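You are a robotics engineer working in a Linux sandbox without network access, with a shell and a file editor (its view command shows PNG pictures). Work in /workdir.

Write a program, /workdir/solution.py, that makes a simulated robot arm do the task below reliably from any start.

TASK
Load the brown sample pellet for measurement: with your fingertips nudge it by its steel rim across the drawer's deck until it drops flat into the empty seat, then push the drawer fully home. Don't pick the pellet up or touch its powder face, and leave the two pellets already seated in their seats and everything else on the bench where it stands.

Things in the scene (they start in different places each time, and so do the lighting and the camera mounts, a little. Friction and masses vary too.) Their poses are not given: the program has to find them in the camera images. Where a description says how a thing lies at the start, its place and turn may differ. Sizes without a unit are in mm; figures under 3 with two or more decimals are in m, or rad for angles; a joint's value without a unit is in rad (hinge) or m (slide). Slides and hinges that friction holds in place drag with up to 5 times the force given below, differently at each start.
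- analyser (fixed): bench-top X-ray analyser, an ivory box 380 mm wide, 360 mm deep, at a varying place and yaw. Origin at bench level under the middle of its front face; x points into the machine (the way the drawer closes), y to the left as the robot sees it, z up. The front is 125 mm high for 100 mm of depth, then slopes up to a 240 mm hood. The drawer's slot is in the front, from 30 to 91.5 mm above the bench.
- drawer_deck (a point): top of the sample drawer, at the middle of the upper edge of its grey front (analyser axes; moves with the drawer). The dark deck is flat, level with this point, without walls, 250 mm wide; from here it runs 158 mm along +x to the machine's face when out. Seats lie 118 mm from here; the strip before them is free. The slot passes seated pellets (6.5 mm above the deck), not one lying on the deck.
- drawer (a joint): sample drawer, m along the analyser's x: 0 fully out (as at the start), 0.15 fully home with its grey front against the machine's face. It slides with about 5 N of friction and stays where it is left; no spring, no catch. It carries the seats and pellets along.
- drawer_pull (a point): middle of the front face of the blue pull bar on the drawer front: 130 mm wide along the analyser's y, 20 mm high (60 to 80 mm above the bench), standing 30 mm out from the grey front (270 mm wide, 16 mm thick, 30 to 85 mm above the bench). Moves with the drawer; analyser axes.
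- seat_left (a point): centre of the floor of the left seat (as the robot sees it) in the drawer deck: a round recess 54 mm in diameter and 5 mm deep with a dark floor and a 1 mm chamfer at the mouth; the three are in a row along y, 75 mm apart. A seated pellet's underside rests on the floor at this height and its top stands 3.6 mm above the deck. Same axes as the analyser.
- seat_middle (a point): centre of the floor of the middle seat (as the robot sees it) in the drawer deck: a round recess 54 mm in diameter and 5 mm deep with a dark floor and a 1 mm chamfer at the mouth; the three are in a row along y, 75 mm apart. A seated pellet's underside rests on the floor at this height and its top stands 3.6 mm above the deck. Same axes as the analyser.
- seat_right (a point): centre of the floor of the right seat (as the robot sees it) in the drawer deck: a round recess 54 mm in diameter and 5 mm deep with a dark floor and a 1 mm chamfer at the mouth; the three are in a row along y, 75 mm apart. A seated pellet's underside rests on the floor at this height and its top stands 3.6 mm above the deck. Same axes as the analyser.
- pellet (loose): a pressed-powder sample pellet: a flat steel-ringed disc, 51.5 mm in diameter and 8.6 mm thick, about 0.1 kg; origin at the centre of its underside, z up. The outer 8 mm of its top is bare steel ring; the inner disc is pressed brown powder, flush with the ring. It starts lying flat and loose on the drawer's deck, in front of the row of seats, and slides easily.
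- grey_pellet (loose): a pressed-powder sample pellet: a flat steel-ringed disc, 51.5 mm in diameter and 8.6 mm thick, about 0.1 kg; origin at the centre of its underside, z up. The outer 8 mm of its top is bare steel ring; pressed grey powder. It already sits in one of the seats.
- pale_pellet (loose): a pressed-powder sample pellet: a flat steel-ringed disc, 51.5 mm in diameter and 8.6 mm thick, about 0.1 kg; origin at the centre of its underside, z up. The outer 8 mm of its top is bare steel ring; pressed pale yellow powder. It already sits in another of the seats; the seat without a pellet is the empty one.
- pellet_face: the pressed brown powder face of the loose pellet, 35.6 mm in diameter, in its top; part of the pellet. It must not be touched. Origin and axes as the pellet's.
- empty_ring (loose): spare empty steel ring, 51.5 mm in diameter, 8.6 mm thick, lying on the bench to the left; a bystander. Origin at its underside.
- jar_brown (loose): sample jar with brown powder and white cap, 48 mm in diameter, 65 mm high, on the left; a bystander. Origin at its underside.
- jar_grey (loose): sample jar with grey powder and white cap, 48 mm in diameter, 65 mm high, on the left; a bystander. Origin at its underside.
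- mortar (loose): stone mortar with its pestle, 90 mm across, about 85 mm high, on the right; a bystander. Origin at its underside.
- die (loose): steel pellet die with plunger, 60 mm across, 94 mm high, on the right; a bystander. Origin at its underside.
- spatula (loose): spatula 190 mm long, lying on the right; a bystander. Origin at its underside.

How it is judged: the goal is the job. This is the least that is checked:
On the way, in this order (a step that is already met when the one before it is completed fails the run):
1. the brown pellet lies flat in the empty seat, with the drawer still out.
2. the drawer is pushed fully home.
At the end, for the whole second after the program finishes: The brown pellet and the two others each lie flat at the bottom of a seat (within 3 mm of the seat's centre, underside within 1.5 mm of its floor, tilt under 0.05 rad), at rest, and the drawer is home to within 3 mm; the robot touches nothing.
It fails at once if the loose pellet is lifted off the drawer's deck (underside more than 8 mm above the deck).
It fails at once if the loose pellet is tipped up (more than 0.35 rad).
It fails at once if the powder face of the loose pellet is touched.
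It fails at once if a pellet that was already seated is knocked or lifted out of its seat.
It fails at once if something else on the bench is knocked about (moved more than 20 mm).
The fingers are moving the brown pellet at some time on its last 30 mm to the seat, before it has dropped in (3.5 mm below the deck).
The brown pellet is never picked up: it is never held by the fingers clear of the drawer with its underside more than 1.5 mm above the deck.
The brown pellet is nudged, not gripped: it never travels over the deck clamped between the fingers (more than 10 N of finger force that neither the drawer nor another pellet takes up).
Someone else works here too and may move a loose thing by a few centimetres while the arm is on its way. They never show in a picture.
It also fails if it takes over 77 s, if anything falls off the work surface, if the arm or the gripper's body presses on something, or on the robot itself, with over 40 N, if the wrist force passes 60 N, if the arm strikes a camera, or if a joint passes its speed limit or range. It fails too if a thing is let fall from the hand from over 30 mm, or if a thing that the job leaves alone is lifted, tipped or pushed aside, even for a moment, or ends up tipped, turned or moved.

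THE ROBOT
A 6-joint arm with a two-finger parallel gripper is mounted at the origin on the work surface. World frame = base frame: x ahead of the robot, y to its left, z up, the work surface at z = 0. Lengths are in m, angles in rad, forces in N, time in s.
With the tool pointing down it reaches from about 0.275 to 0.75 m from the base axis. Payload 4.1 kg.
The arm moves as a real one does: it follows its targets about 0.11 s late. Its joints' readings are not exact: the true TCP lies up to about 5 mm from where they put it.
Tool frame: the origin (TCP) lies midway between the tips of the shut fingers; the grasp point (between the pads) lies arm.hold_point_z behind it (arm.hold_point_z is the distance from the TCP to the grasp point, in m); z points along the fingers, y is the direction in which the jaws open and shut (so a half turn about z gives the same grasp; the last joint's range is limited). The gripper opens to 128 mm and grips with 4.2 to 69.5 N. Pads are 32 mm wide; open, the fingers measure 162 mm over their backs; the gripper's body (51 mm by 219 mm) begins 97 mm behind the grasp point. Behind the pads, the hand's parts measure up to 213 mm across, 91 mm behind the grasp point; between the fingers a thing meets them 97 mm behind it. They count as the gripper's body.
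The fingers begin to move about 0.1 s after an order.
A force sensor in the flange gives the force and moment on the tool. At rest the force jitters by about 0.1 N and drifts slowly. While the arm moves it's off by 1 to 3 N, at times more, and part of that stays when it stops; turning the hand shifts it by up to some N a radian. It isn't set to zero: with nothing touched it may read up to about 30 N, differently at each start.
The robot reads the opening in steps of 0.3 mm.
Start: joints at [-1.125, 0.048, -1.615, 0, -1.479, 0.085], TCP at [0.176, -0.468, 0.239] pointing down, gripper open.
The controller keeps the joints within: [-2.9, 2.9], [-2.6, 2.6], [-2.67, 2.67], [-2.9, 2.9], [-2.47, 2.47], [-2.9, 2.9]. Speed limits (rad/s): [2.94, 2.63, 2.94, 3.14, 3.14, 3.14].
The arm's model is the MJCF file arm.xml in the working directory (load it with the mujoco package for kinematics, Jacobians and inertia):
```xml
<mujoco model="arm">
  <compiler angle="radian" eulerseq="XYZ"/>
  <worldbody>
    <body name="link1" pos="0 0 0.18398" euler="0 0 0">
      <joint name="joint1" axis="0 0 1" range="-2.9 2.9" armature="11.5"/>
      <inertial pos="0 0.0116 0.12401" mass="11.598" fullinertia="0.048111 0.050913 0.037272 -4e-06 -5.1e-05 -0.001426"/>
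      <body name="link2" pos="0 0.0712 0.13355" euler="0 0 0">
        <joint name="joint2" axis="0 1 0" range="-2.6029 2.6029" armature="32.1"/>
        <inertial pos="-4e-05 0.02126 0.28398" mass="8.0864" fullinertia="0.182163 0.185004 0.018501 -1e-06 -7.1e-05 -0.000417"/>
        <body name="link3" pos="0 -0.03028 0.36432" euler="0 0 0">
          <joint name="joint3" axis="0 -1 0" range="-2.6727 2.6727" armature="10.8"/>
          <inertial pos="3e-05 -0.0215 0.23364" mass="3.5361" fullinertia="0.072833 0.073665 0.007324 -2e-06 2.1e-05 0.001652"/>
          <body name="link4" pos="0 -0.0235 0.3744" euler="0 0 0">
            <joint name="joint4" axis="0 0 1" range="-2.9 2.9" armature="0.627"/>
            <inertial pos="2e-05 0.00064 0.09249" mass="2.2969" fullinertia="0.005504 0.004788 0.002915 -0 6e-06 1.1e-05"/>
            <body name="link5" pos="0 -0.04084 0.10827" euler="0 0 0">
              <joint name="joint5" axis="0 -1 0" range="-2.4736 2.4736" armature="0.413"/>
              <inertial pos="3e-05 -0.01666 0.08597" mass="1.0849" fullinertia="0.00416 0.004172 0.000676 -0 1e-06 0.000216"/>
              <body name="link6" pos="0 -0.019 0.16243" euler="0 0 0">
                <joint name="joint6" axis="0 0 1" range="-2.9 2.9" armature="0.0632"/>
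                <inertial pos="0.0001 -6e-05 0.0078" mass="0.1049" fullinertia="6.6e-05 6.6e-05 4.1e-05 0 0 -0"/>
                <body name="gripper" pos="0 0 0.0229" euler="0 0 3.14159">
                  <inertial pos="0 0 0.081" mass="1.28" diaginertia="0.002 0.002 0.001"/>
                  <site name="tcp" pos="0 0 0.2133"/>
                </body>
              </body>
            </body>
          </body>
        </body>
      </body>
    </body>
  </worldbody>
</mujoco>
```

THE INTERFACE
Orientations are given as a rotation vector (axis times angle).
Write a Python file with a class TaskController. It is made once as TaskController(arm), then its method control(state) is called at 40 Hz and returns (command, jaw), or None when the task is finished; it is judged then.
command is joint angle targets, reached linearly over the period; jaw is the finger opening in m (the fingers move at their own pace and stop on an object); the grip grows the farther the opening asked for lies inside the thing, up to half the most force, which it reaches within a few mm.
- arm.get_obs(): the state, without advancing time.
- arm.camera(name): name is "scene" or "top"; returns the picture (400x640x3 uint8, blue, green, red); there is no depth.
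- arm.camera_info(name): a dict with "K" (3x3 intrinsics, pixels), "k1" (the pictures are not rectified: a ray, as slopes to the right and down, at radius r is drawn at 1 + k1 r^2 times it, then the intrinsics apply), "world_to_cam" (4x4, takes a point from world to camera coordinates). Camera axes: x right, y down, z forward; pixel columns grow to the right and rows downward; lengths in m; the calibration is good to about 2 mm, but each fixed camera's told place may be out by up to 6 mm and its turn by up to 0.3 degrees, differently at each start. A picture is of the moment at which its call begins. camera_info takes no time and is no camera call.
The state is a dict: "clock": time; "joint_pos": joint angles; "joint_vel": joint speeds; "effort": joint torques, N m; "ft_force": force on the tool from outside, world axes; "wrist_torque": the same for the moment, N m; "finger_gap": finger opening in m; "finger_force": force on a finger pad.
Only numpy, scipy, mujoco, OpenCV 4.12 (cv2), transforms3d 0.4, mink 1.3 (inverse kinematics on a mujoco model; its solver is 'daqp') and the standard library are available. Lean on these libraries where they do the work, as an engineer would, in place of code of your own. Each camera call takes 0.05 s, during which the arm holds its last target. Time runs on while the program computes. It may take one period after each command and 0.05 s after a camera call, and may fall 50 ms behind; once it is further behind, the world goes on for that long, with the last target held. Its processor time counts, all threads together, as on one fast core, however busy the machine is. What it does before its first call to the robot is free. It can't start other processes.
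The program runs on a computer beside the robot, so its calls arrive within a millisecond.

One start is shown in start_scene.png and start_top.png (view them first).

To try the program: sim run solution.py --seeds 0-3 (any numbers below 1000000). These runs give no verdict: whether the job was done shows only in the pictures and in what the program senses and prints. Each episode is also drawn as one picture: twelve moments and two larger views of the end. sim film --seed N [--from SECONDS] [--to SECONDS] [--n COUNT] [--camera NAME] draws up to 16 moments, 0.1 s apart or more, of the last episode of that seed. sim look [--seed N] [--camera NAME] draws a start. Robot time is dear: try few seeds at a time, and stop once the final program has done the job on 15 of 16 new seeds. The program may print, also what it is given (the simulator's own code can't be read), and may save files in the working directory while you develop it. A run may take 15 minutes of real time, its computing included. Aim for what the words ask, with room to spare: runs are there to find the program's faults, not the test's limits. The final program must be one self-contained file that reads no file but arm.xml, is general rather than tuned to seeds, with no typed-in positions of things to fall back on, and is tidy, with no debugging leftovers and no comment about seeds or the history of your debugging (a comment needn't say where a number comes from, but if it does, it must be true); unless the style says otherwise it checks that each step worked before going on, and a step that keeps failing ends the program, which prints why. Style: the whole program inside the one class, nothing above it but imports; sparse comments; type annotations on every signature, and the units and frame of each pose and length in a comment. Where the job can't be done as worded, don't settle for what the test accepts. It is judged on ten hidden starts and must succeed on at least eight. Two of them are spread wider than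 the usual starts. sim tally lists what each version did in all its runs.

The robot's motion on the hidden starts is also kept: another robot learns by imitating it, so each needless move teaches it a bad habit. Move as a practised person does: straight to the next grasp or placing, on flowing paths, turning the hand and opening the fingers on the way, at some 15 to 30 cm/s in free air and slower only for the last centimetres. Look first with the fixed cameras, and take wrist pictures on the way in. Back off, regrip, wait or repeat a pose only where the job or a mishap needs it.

View /workdir/start_scene.png

View /workdir/start_top.png

```bash
cd /workdir; ls -la; cat arm.xml; sim --help; nproc; python -V
```

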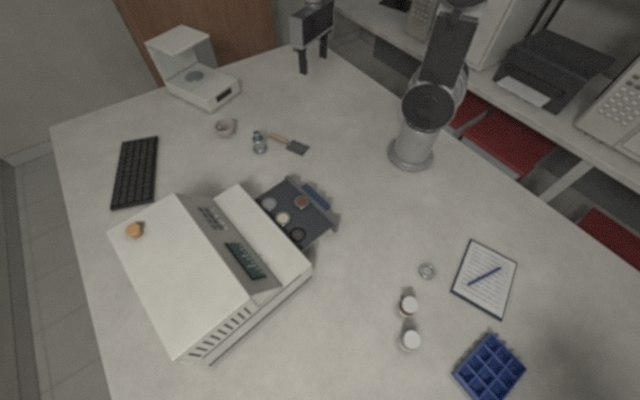

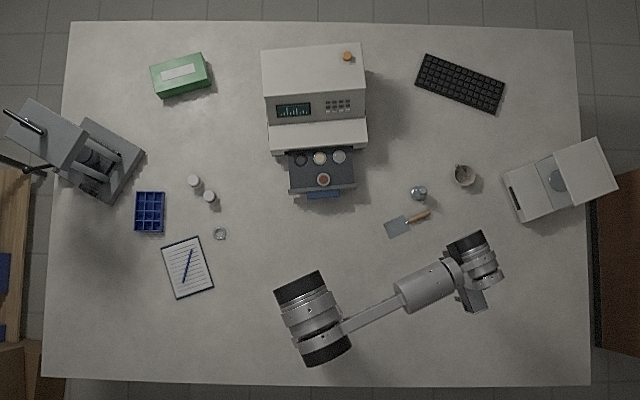

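```text
total 680
drwxr-xr-x  3 agent agent   4096 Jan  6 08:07 .
drwxr-xr-x 23 root  root    4096 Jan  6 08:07 ..
-rw-r--r--  1 agent agent   2093 Jan  1  1970 arm.xml
drwxr-xr-x  2 agent agent   4096 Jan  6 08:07 pics
-rw-r--r--  1 agent agent 313073 Jan  1  1970 start_scene.png
-rw-r--r--  1 agent agent 363209 Jan  1  1970 start_top.png
<mujoco model="arm">
  <compiler angle="radian" eulerseq="XYZ"/>
  <worldbody>
    <body name="link1" pos="0 0 0.18398" euler="0 0 0">
      <joint name="joint1" axis="0 0 1" range="-2.9 2.9" armature="11.5"/>
      <inertial pos="0 0.0116 0.12401" mass="11.598" fullinertia="0.048111 0.050913 0.037272 -4e-06 -5.1e-05 -0.001426"/>
      <body name="link2" pos="0 0.0712 0.13355" euler="0 0 0">
        <joint name="joint2" axis="0 1 0" range="-2.6029 2.6029" armature="32.1"/>
        <inertial pos="-4e-05 0.02126 0.28398" mass="8.0864" fullinertia="0.182163 0.185004 0.018501 -1e-06 -7.1e-05 -0.000417"/>
        <body name="link3" pos="0 -0.03028 0.36432" euler="0 0 0">
          <joint name="joint3" axis="0 -1 0" range="-2.6727 2.6727" armature="10.8"/>
          <inertial pos="3e-05 -0.0215 0.23364" mass="3.5361" fullinertia="0.072833 0.073665 0.007324 -2e-06 2.1e-05 0.001652"/>
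          <body name="link4" pos="0 -0.0235 0.3744" euler="0 0 0">
            <joint name="joint4" axis="0 0 1" range="-2.9 2.9" armature="0.627"/>
            <inertial pos="2e-05 0.00064 0.09249" mass="2.2969" fullinertia="0.005504 0.004788 0.002915 -0 6e-06 1.1e-05"/>
            <body name="link5" pos="0 -0.04084 0.10827" euler="0 0 0">
              <joint name="joint5" axis="0 -1 0" range="-2.4736 2.4736" armature="0.413"/>
              <inertial pos="3e-05 -0.01666 0.08597" mass="1.0849" fullinertia="0.00416 0.004172 0.000676 -0 1e-06 0.000216"/>
              <body name="link6" pos="0 -0.019 0.16243" euler="0 0 0">
                <joint name="joint6" axis="0 0 1" range="-2.9 2.9" armature="0.0632"/>
                <inertial pos="0.0001 -6e-05 0.0078" mass="0.1049" fullinertia="6.6e-05 6.6e-05 4.1e-05 0 0 -0"/>
                <body name="gripper" pos="0 0 0.0229" euler="0 0 3.14159">
                  <inertial pos="0 0 0.081" mass="1.28" diaginertia="0.002 0.002 0.001"/>
                  <site name="tcp" pos="0 0 0.2133"/>
                </body>
              </body>
            </body>
          </body>
        </body>
      </body>
    </body>
  </worldbody>
</mujoco>usage: sim [-h] {run,look,film,tally} ...

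positional arguments:
  {run,look,film,tally}

options:
  -h, --help            show this help message and exit
4
Python 3.13.15
```

```bash
cd /workdir; sim run --help; sim look --help; sim film --help; ls pics; mkdir -p data
cat > probe.py <<'E'
import numpy as np, cv2, pickle, time, os
class TaskController:
    def __init__(s, arm):
        s.arm=arm
        print([a for a in dir(arm) if not a.startswith('_')], arm.hold_point_z)
        d={'obs':arm.get_obs()}
        for n in ('top','scene'):
            d[n]=[arm.camera(n) for _ in range(4)]
            d[n+'_info']=arm.camera_info(n)
        print(d['obs'],d['top_info'],d['scene_info'])
        pickle.dump(d,open('data/p_%d.pkl'%(time.time()*1000),'wb'))
    def control(s,st): return None
E
sim run probe.py --seeds 0-1; ls data pics
```

```text
usage: sim run [-h] [--seeds SEEDS] [--film] program

positional arguments:
  program

options:
  -h, --help     show this help message and exit
  --seeds SEEDS
  --film
usage: sim look [-h] [--seed SEED] [--camera CAMERA]

options:
  -h, --help       show this help message and exit
  --seed SEED
  --camera CAMERA
usage: sim film [-h] [--seed SEED] [--from START] [--to STOP] [--n N]
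                [--camera CAMERA]

options:
  -h, --help       show this help message and exit
  --seed SEED
  --from START
  --to STOP
  --n N
  --camera CAMERA
seed 0: ran (1.7 s)
  peaks (forces smoothed over 0.04 s; joint_speed as a share of its limit): {'wrist_N': 0.03, 'joint_speed': 0.0}
  printed:
    ['Unreachable', 'camera', 'camera_info', 'get_obs', 'hold_point_z'] 0.0115
    {'clock': 0.0, 'joint_pos': array([-1.12510359e+00,  4.81865925e-02, -1.61450399e+00,  8.19040843e-05,
           -1.47894429e+00,  8.48905693e-02]), 'joint_vel': array([ 0.0008193 , -0.00051472, -0.00126551, -0.00064728, -0.00142042,
            0.00022706]), 'effort': array([ 5.53654864e-02, -3.67394617e+01,  3.21415692e+01, -1.45777126e+00,
            1.25239294e-02,  2.70487327e-02]), 'ft_force': array([ 3.3356502 ,  5.83314583, -9.73364955]), 'wrist_torque': array([ 0.18963097, -0.02012596,  0.0534915 ]), 'finger_force': 0.0, 'finger_gap': 0.128512} {'K': array([[520.96580117,   0.        , 317.47119682],
           [  0.        , 520.96580117, 198.85853921],
           [  0.        ,   0.        ,   1.        ]]), 'k1': -0.09378762141265082, 'world_to_cam': array([[-7.32655547e-03, -9.99973139e-01,  2.07732423e-04,
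             3.58287253e-03],
           [-9.90495484e-01,  7.22858115e-03, -1.37355171e-01,
             4.72139770e-01],
           [ 1.37349980e-01, -1.21209831e-03, -9.90521839e-01,
             2.03110428e+00],
           [ 0.00000000e+00,  0.00000000e+00,  0.00000000e+00,
             1.00000000e+00]])} {'K': array([[267.8996798 ,   0.        , 321.75467595],
           [  0.        , 267.8996798 , 197.29365933],
           [  0.        ,   0.        ,   1.        ]]), 'k1': -0.01881883271891935, 'world_to_cam': array([[-0.75168625,  0.65947738,  0.00757419,  0.32887248],
           [ 0.54505813,  0.62765273, -0.55584502, -0.21635026],
           [-0.37132118, -0.41369268, -0.83125144,  1.1725976 ],
           [ 0.        ,  0.        ,  0.        ,  1.        ]])}
seed 1: ran (1.7 s)
  peaks (forces smoothed over 0.04 s; joint_speed as a share of its limit): {'wrist_N': 0.03, 'joint_speed': 0.0}
  printed:
    ['Unreachable', 'camera', 'camera_info', 'get_obs', 'hold_point_z'] 0.0115
    {'clock': 0.0, 'joint_pos': array([-1.12509925e+00,  4.81905680e-02, -1.61451004e+00,  7.75861309e-05,
           -1.47894307e+00,  8.49020434e-02]), 'joint_vel': array([-0.00015328,  0.00017088, -0.00105808, -0.00012047,  0.00128595,
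            0.00145422]), 'effort': array([  0.07000616, -36.82799374,  32.17498434,  -1.4477449 ,
             0.08712953,   0.06291437]), 'ft_force': array([ 0.70897229, -5.97299559, -2.5210717 ]), 'wrist_torque': array([0.01647661, 0.00334144, 0.00568271]), 'finger_force': 0.0, 'finger_gap': 0.128512} {'K': array([[520.96580117,   0.        , 317.47119682],
           [  0.        , 520.96580117, 198.85853921],
           [  0.        ,   0.        ,   1.        ]]), 'k1': -0.09378762141265082, 'world_to_cam': array([[-0.01999834, -0.99978464, -0.00554365,  0.02825446],
           [-0.9896632 ,  0.02058285, -0.1419264 ,  0.46688685],
           [ 0.14200994,  0.00264805, -0.98986169,  2.05214775],
           [ 0.        ,  0.        ,  0.        ,  1.        ]])} {'K': array([[267.8996798 ,   0.        , 321.75467595],
           [  0.        , 267.8996798 , 197.29365933],
           [  0.        ,   0.        ,   1.        ]]), 'k1': -0.01881883271891935, 'world_to_cam': array([[-0.72069738,  0.69323268,  0.0048714 ,  0.30977487],
           [ 0.57458399,  0.60125013, -0.55529408, -0.2398288 ],
           [-0.38787694, -0.39739996, -0.8316398 ,  1.1402596 ],
           [ 0.        ,  0.        ,  0.        ,  1.        ]])}
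2 run
data:
p_1799222864775.pkl
p_1799222864919.pkl

pics:
```

```bash
cd /workdir; sim run probe.py --seeds 2-11 | grep seed; ls data pics
cat > view.py <<'E'
import numpy as np, cv2, pickle, glob
def proj(info,P):
    P=np.asarray(P,float);T=info['world_to_cam'];c=P@T[:3,:3].T+T[:3,3];x=c[...,:2]/c[...,2:]
    x=x*(1+info['k1']*(x**2).sum(-1,keepdims=True));K=info['K'];return x*K[0,0]+K[:2,2]
def ortho(img,info,z,x0,y0,n,res):
    a=(np.arange(n)-n/2)*res
    X,Y=np.meshgrid(x0-a,y0-a,indexing='ij')
    uv=proj(info,np.stack([X,Y,np.full_like(X,z)],-1)).astype(np.float32)
    return cv2.remap(img,uv[...,0],uv[...,1],cv2.INTER_CUBIC)
if __name__=='__main__':
  for cam in('top','scene'):
    o=[]
    for f in sorted(glob.glob('data/p_*.pkl')):
        d=pickle.load(open(f,'rb'))
        im=np.mean(d[cam],0).astype(np.float32)
        o.append(np.clip(ortho(im,d[cam+'_info'],.085,.56,0,460,.001)*1.4,0,255).astype(np.uint8))
    cv2.imwrite(cam+'_all.png',np.vstack([np.hstack(o[i:i+4]) for i in (0,4,8)]))
E
python view.py
```

View /workdir/top_all.png

View /workdir/scene_all.png

```text
seed 2: ran (1.7 s)
seed 3: ran (1.7 s)
seed 4: ran (1.7 s)
seed 5: ran (1.7 s)
seed 6: ran (1.7 s)
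seed 7: ran (1.7 s)
seed 8: ran (1.7 s)
seed 9: ran (1.7 s)
seed 10: ran (1.7 s)
seed 11: ran (1.7 s)
data:
p_1799222864775.pkl
p_1799222864919.pkl
p_1799222880143.pkl
p_1799222880146.pkl
p_1799222880158.pkl
p_1799222880180.pkl
p_1799222885126.pkl
p_1799222885166.pkl
p_1799222885294.pkl
p_1799222885473.pkl
p_1799222888940.pkl
p_1799222889009.pkl

pics:
```

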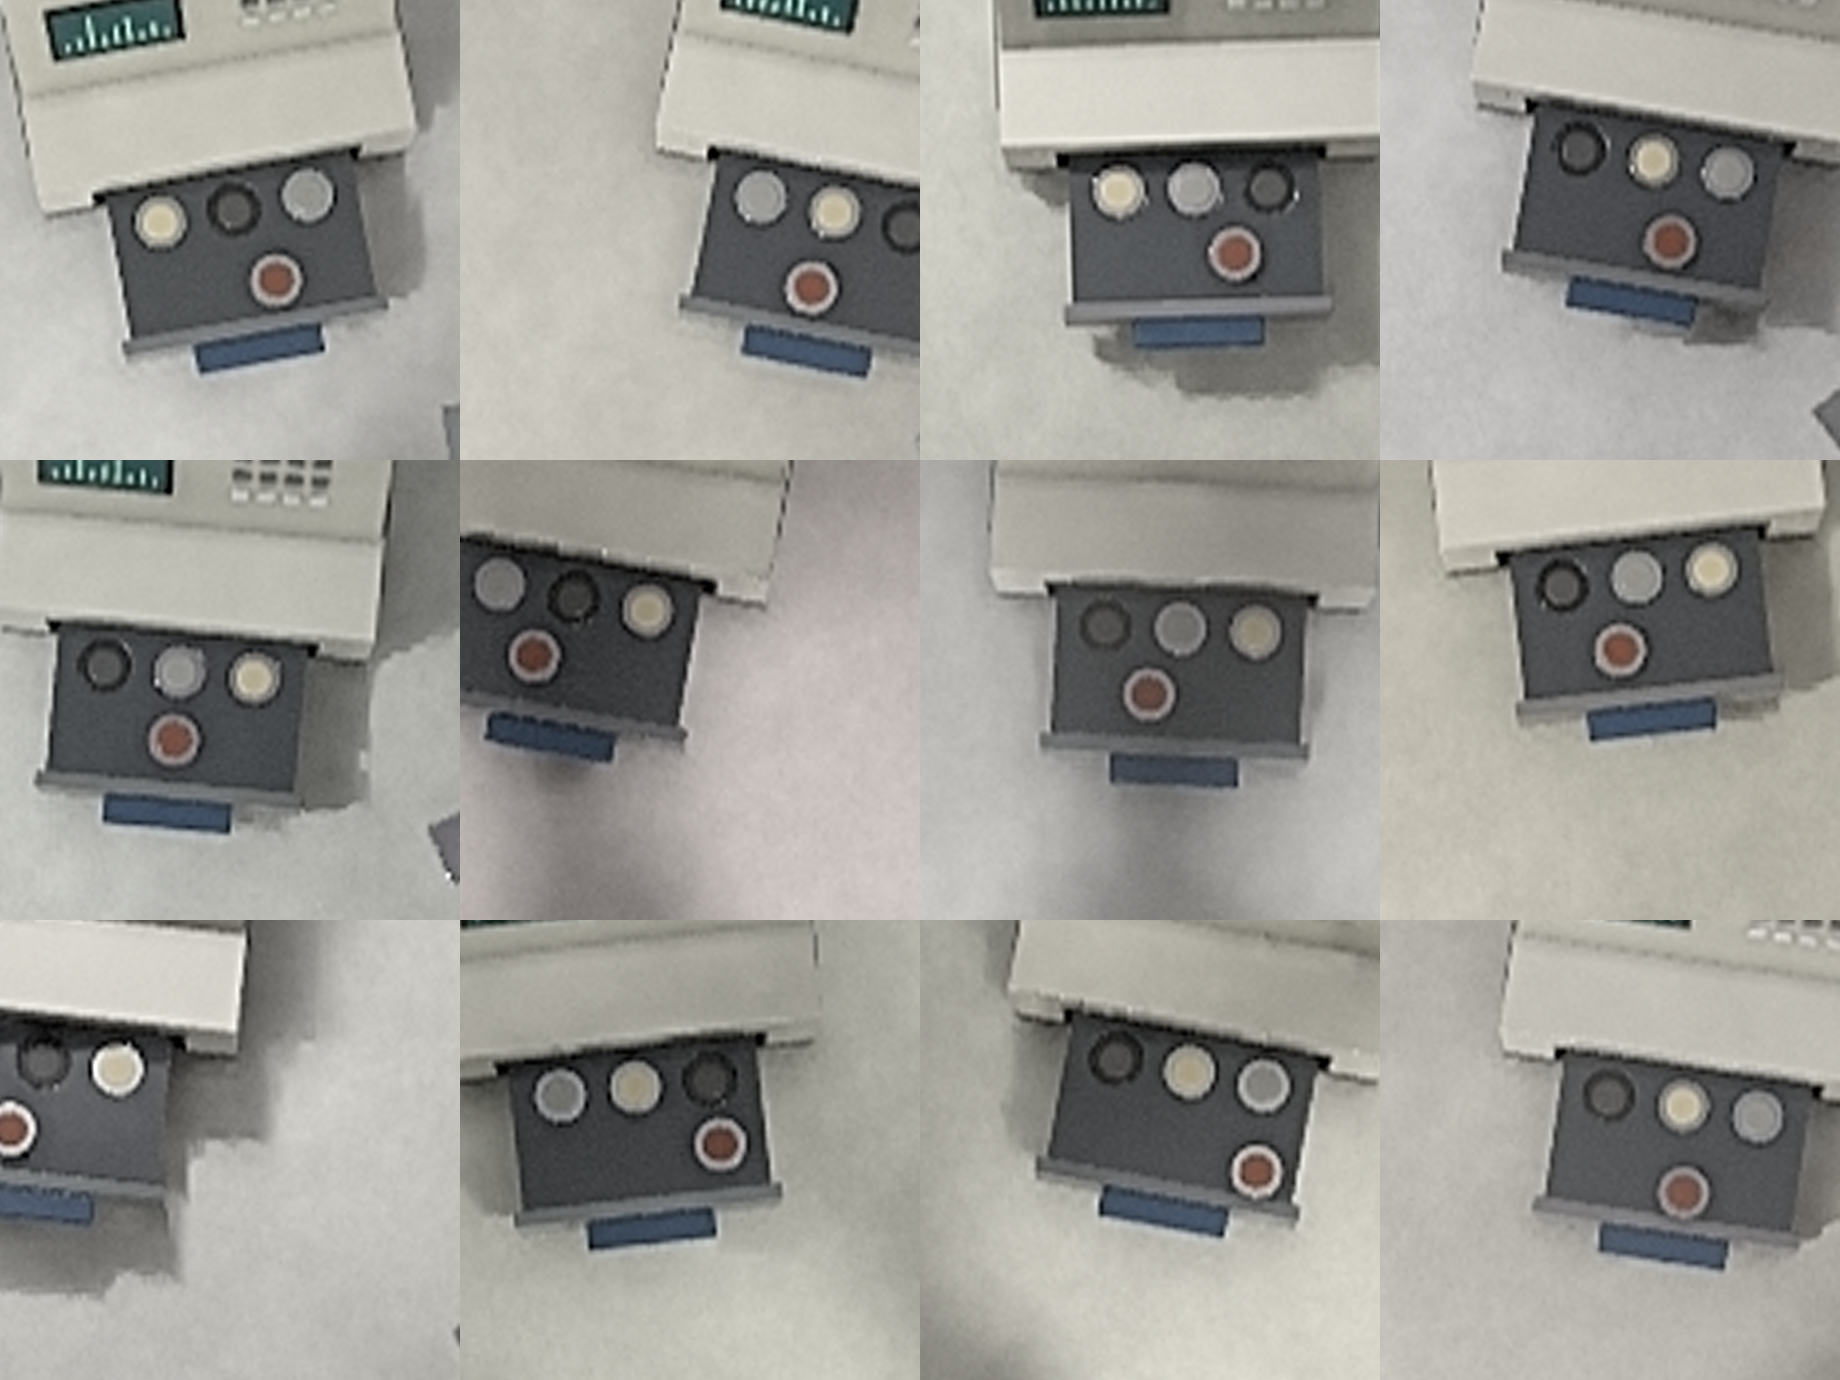

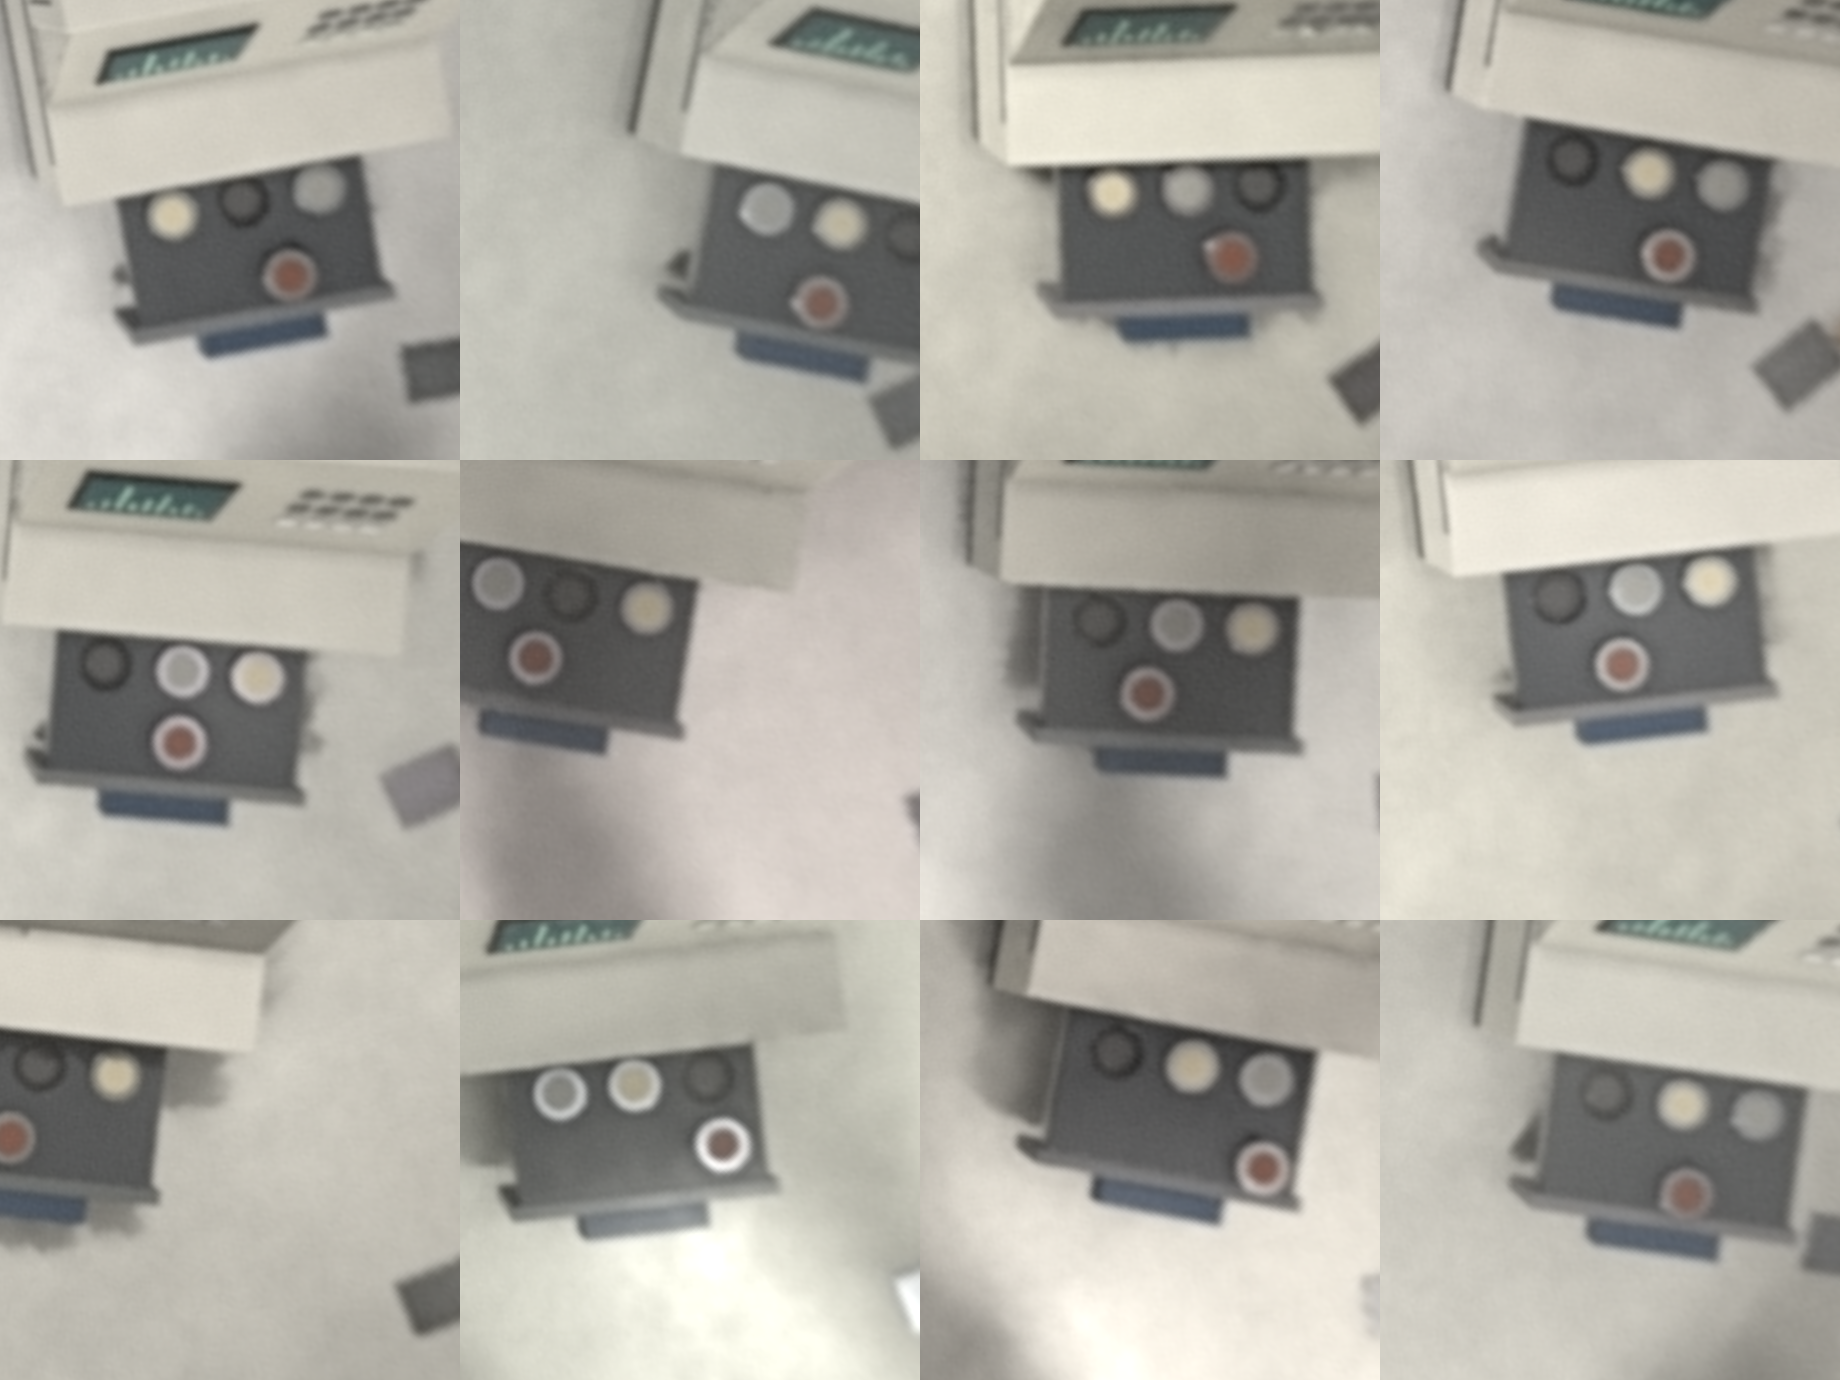

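```bash
cd /workdir; cat > v2.py <<'E'
from view import *
fs=sorted(glob.glob('data/p_*.pkl'));rows=[]
for i,(x,y) in ((0,(.53,0)),(2,(.55,-.04)),(9,(.57,.05))):
    d=pickle.load(open(fs[i],'rb'));o=[]
    for cam in('top','scene'):
        T=d[cam+'_info']['world_to_cam'];print(-T[:3,:3].T@T[:3,3], np.std(np.array(d[cam],float),0,ddof=1).mean())
        u,v=proj(d[cam+'_info'],[x,y,.085]).astype(int)
        o.append(cv2.resize(d[cam][0][v-36:v+36,u-55:u+55],None,fx=8,fy=8,interpolation=0))
    rows.append(np.hstack(o))
cv2.imwrite('z.png',cv2.convertScaleAbs(np.vstack(rows),alpha=1.4))
E
python v2.py
```

View /workdir/z.png

```text
[0.17120041 0.01320432 2.09776264] 2.3238997590113026
[0.80333613 0.38259015 0.81360071] 1.5680732163222444
[0.19565952 0.01336138 2.10398238] 2.3816303767945657
[0.81907486 0.39472011 0.83901943] 1.4941111243513494
[0.20315328 0.02166822 2.09363818] 2.3632770406204284
[0.83384929 0.40322097 0.81261537] 1.4851368752688265
```

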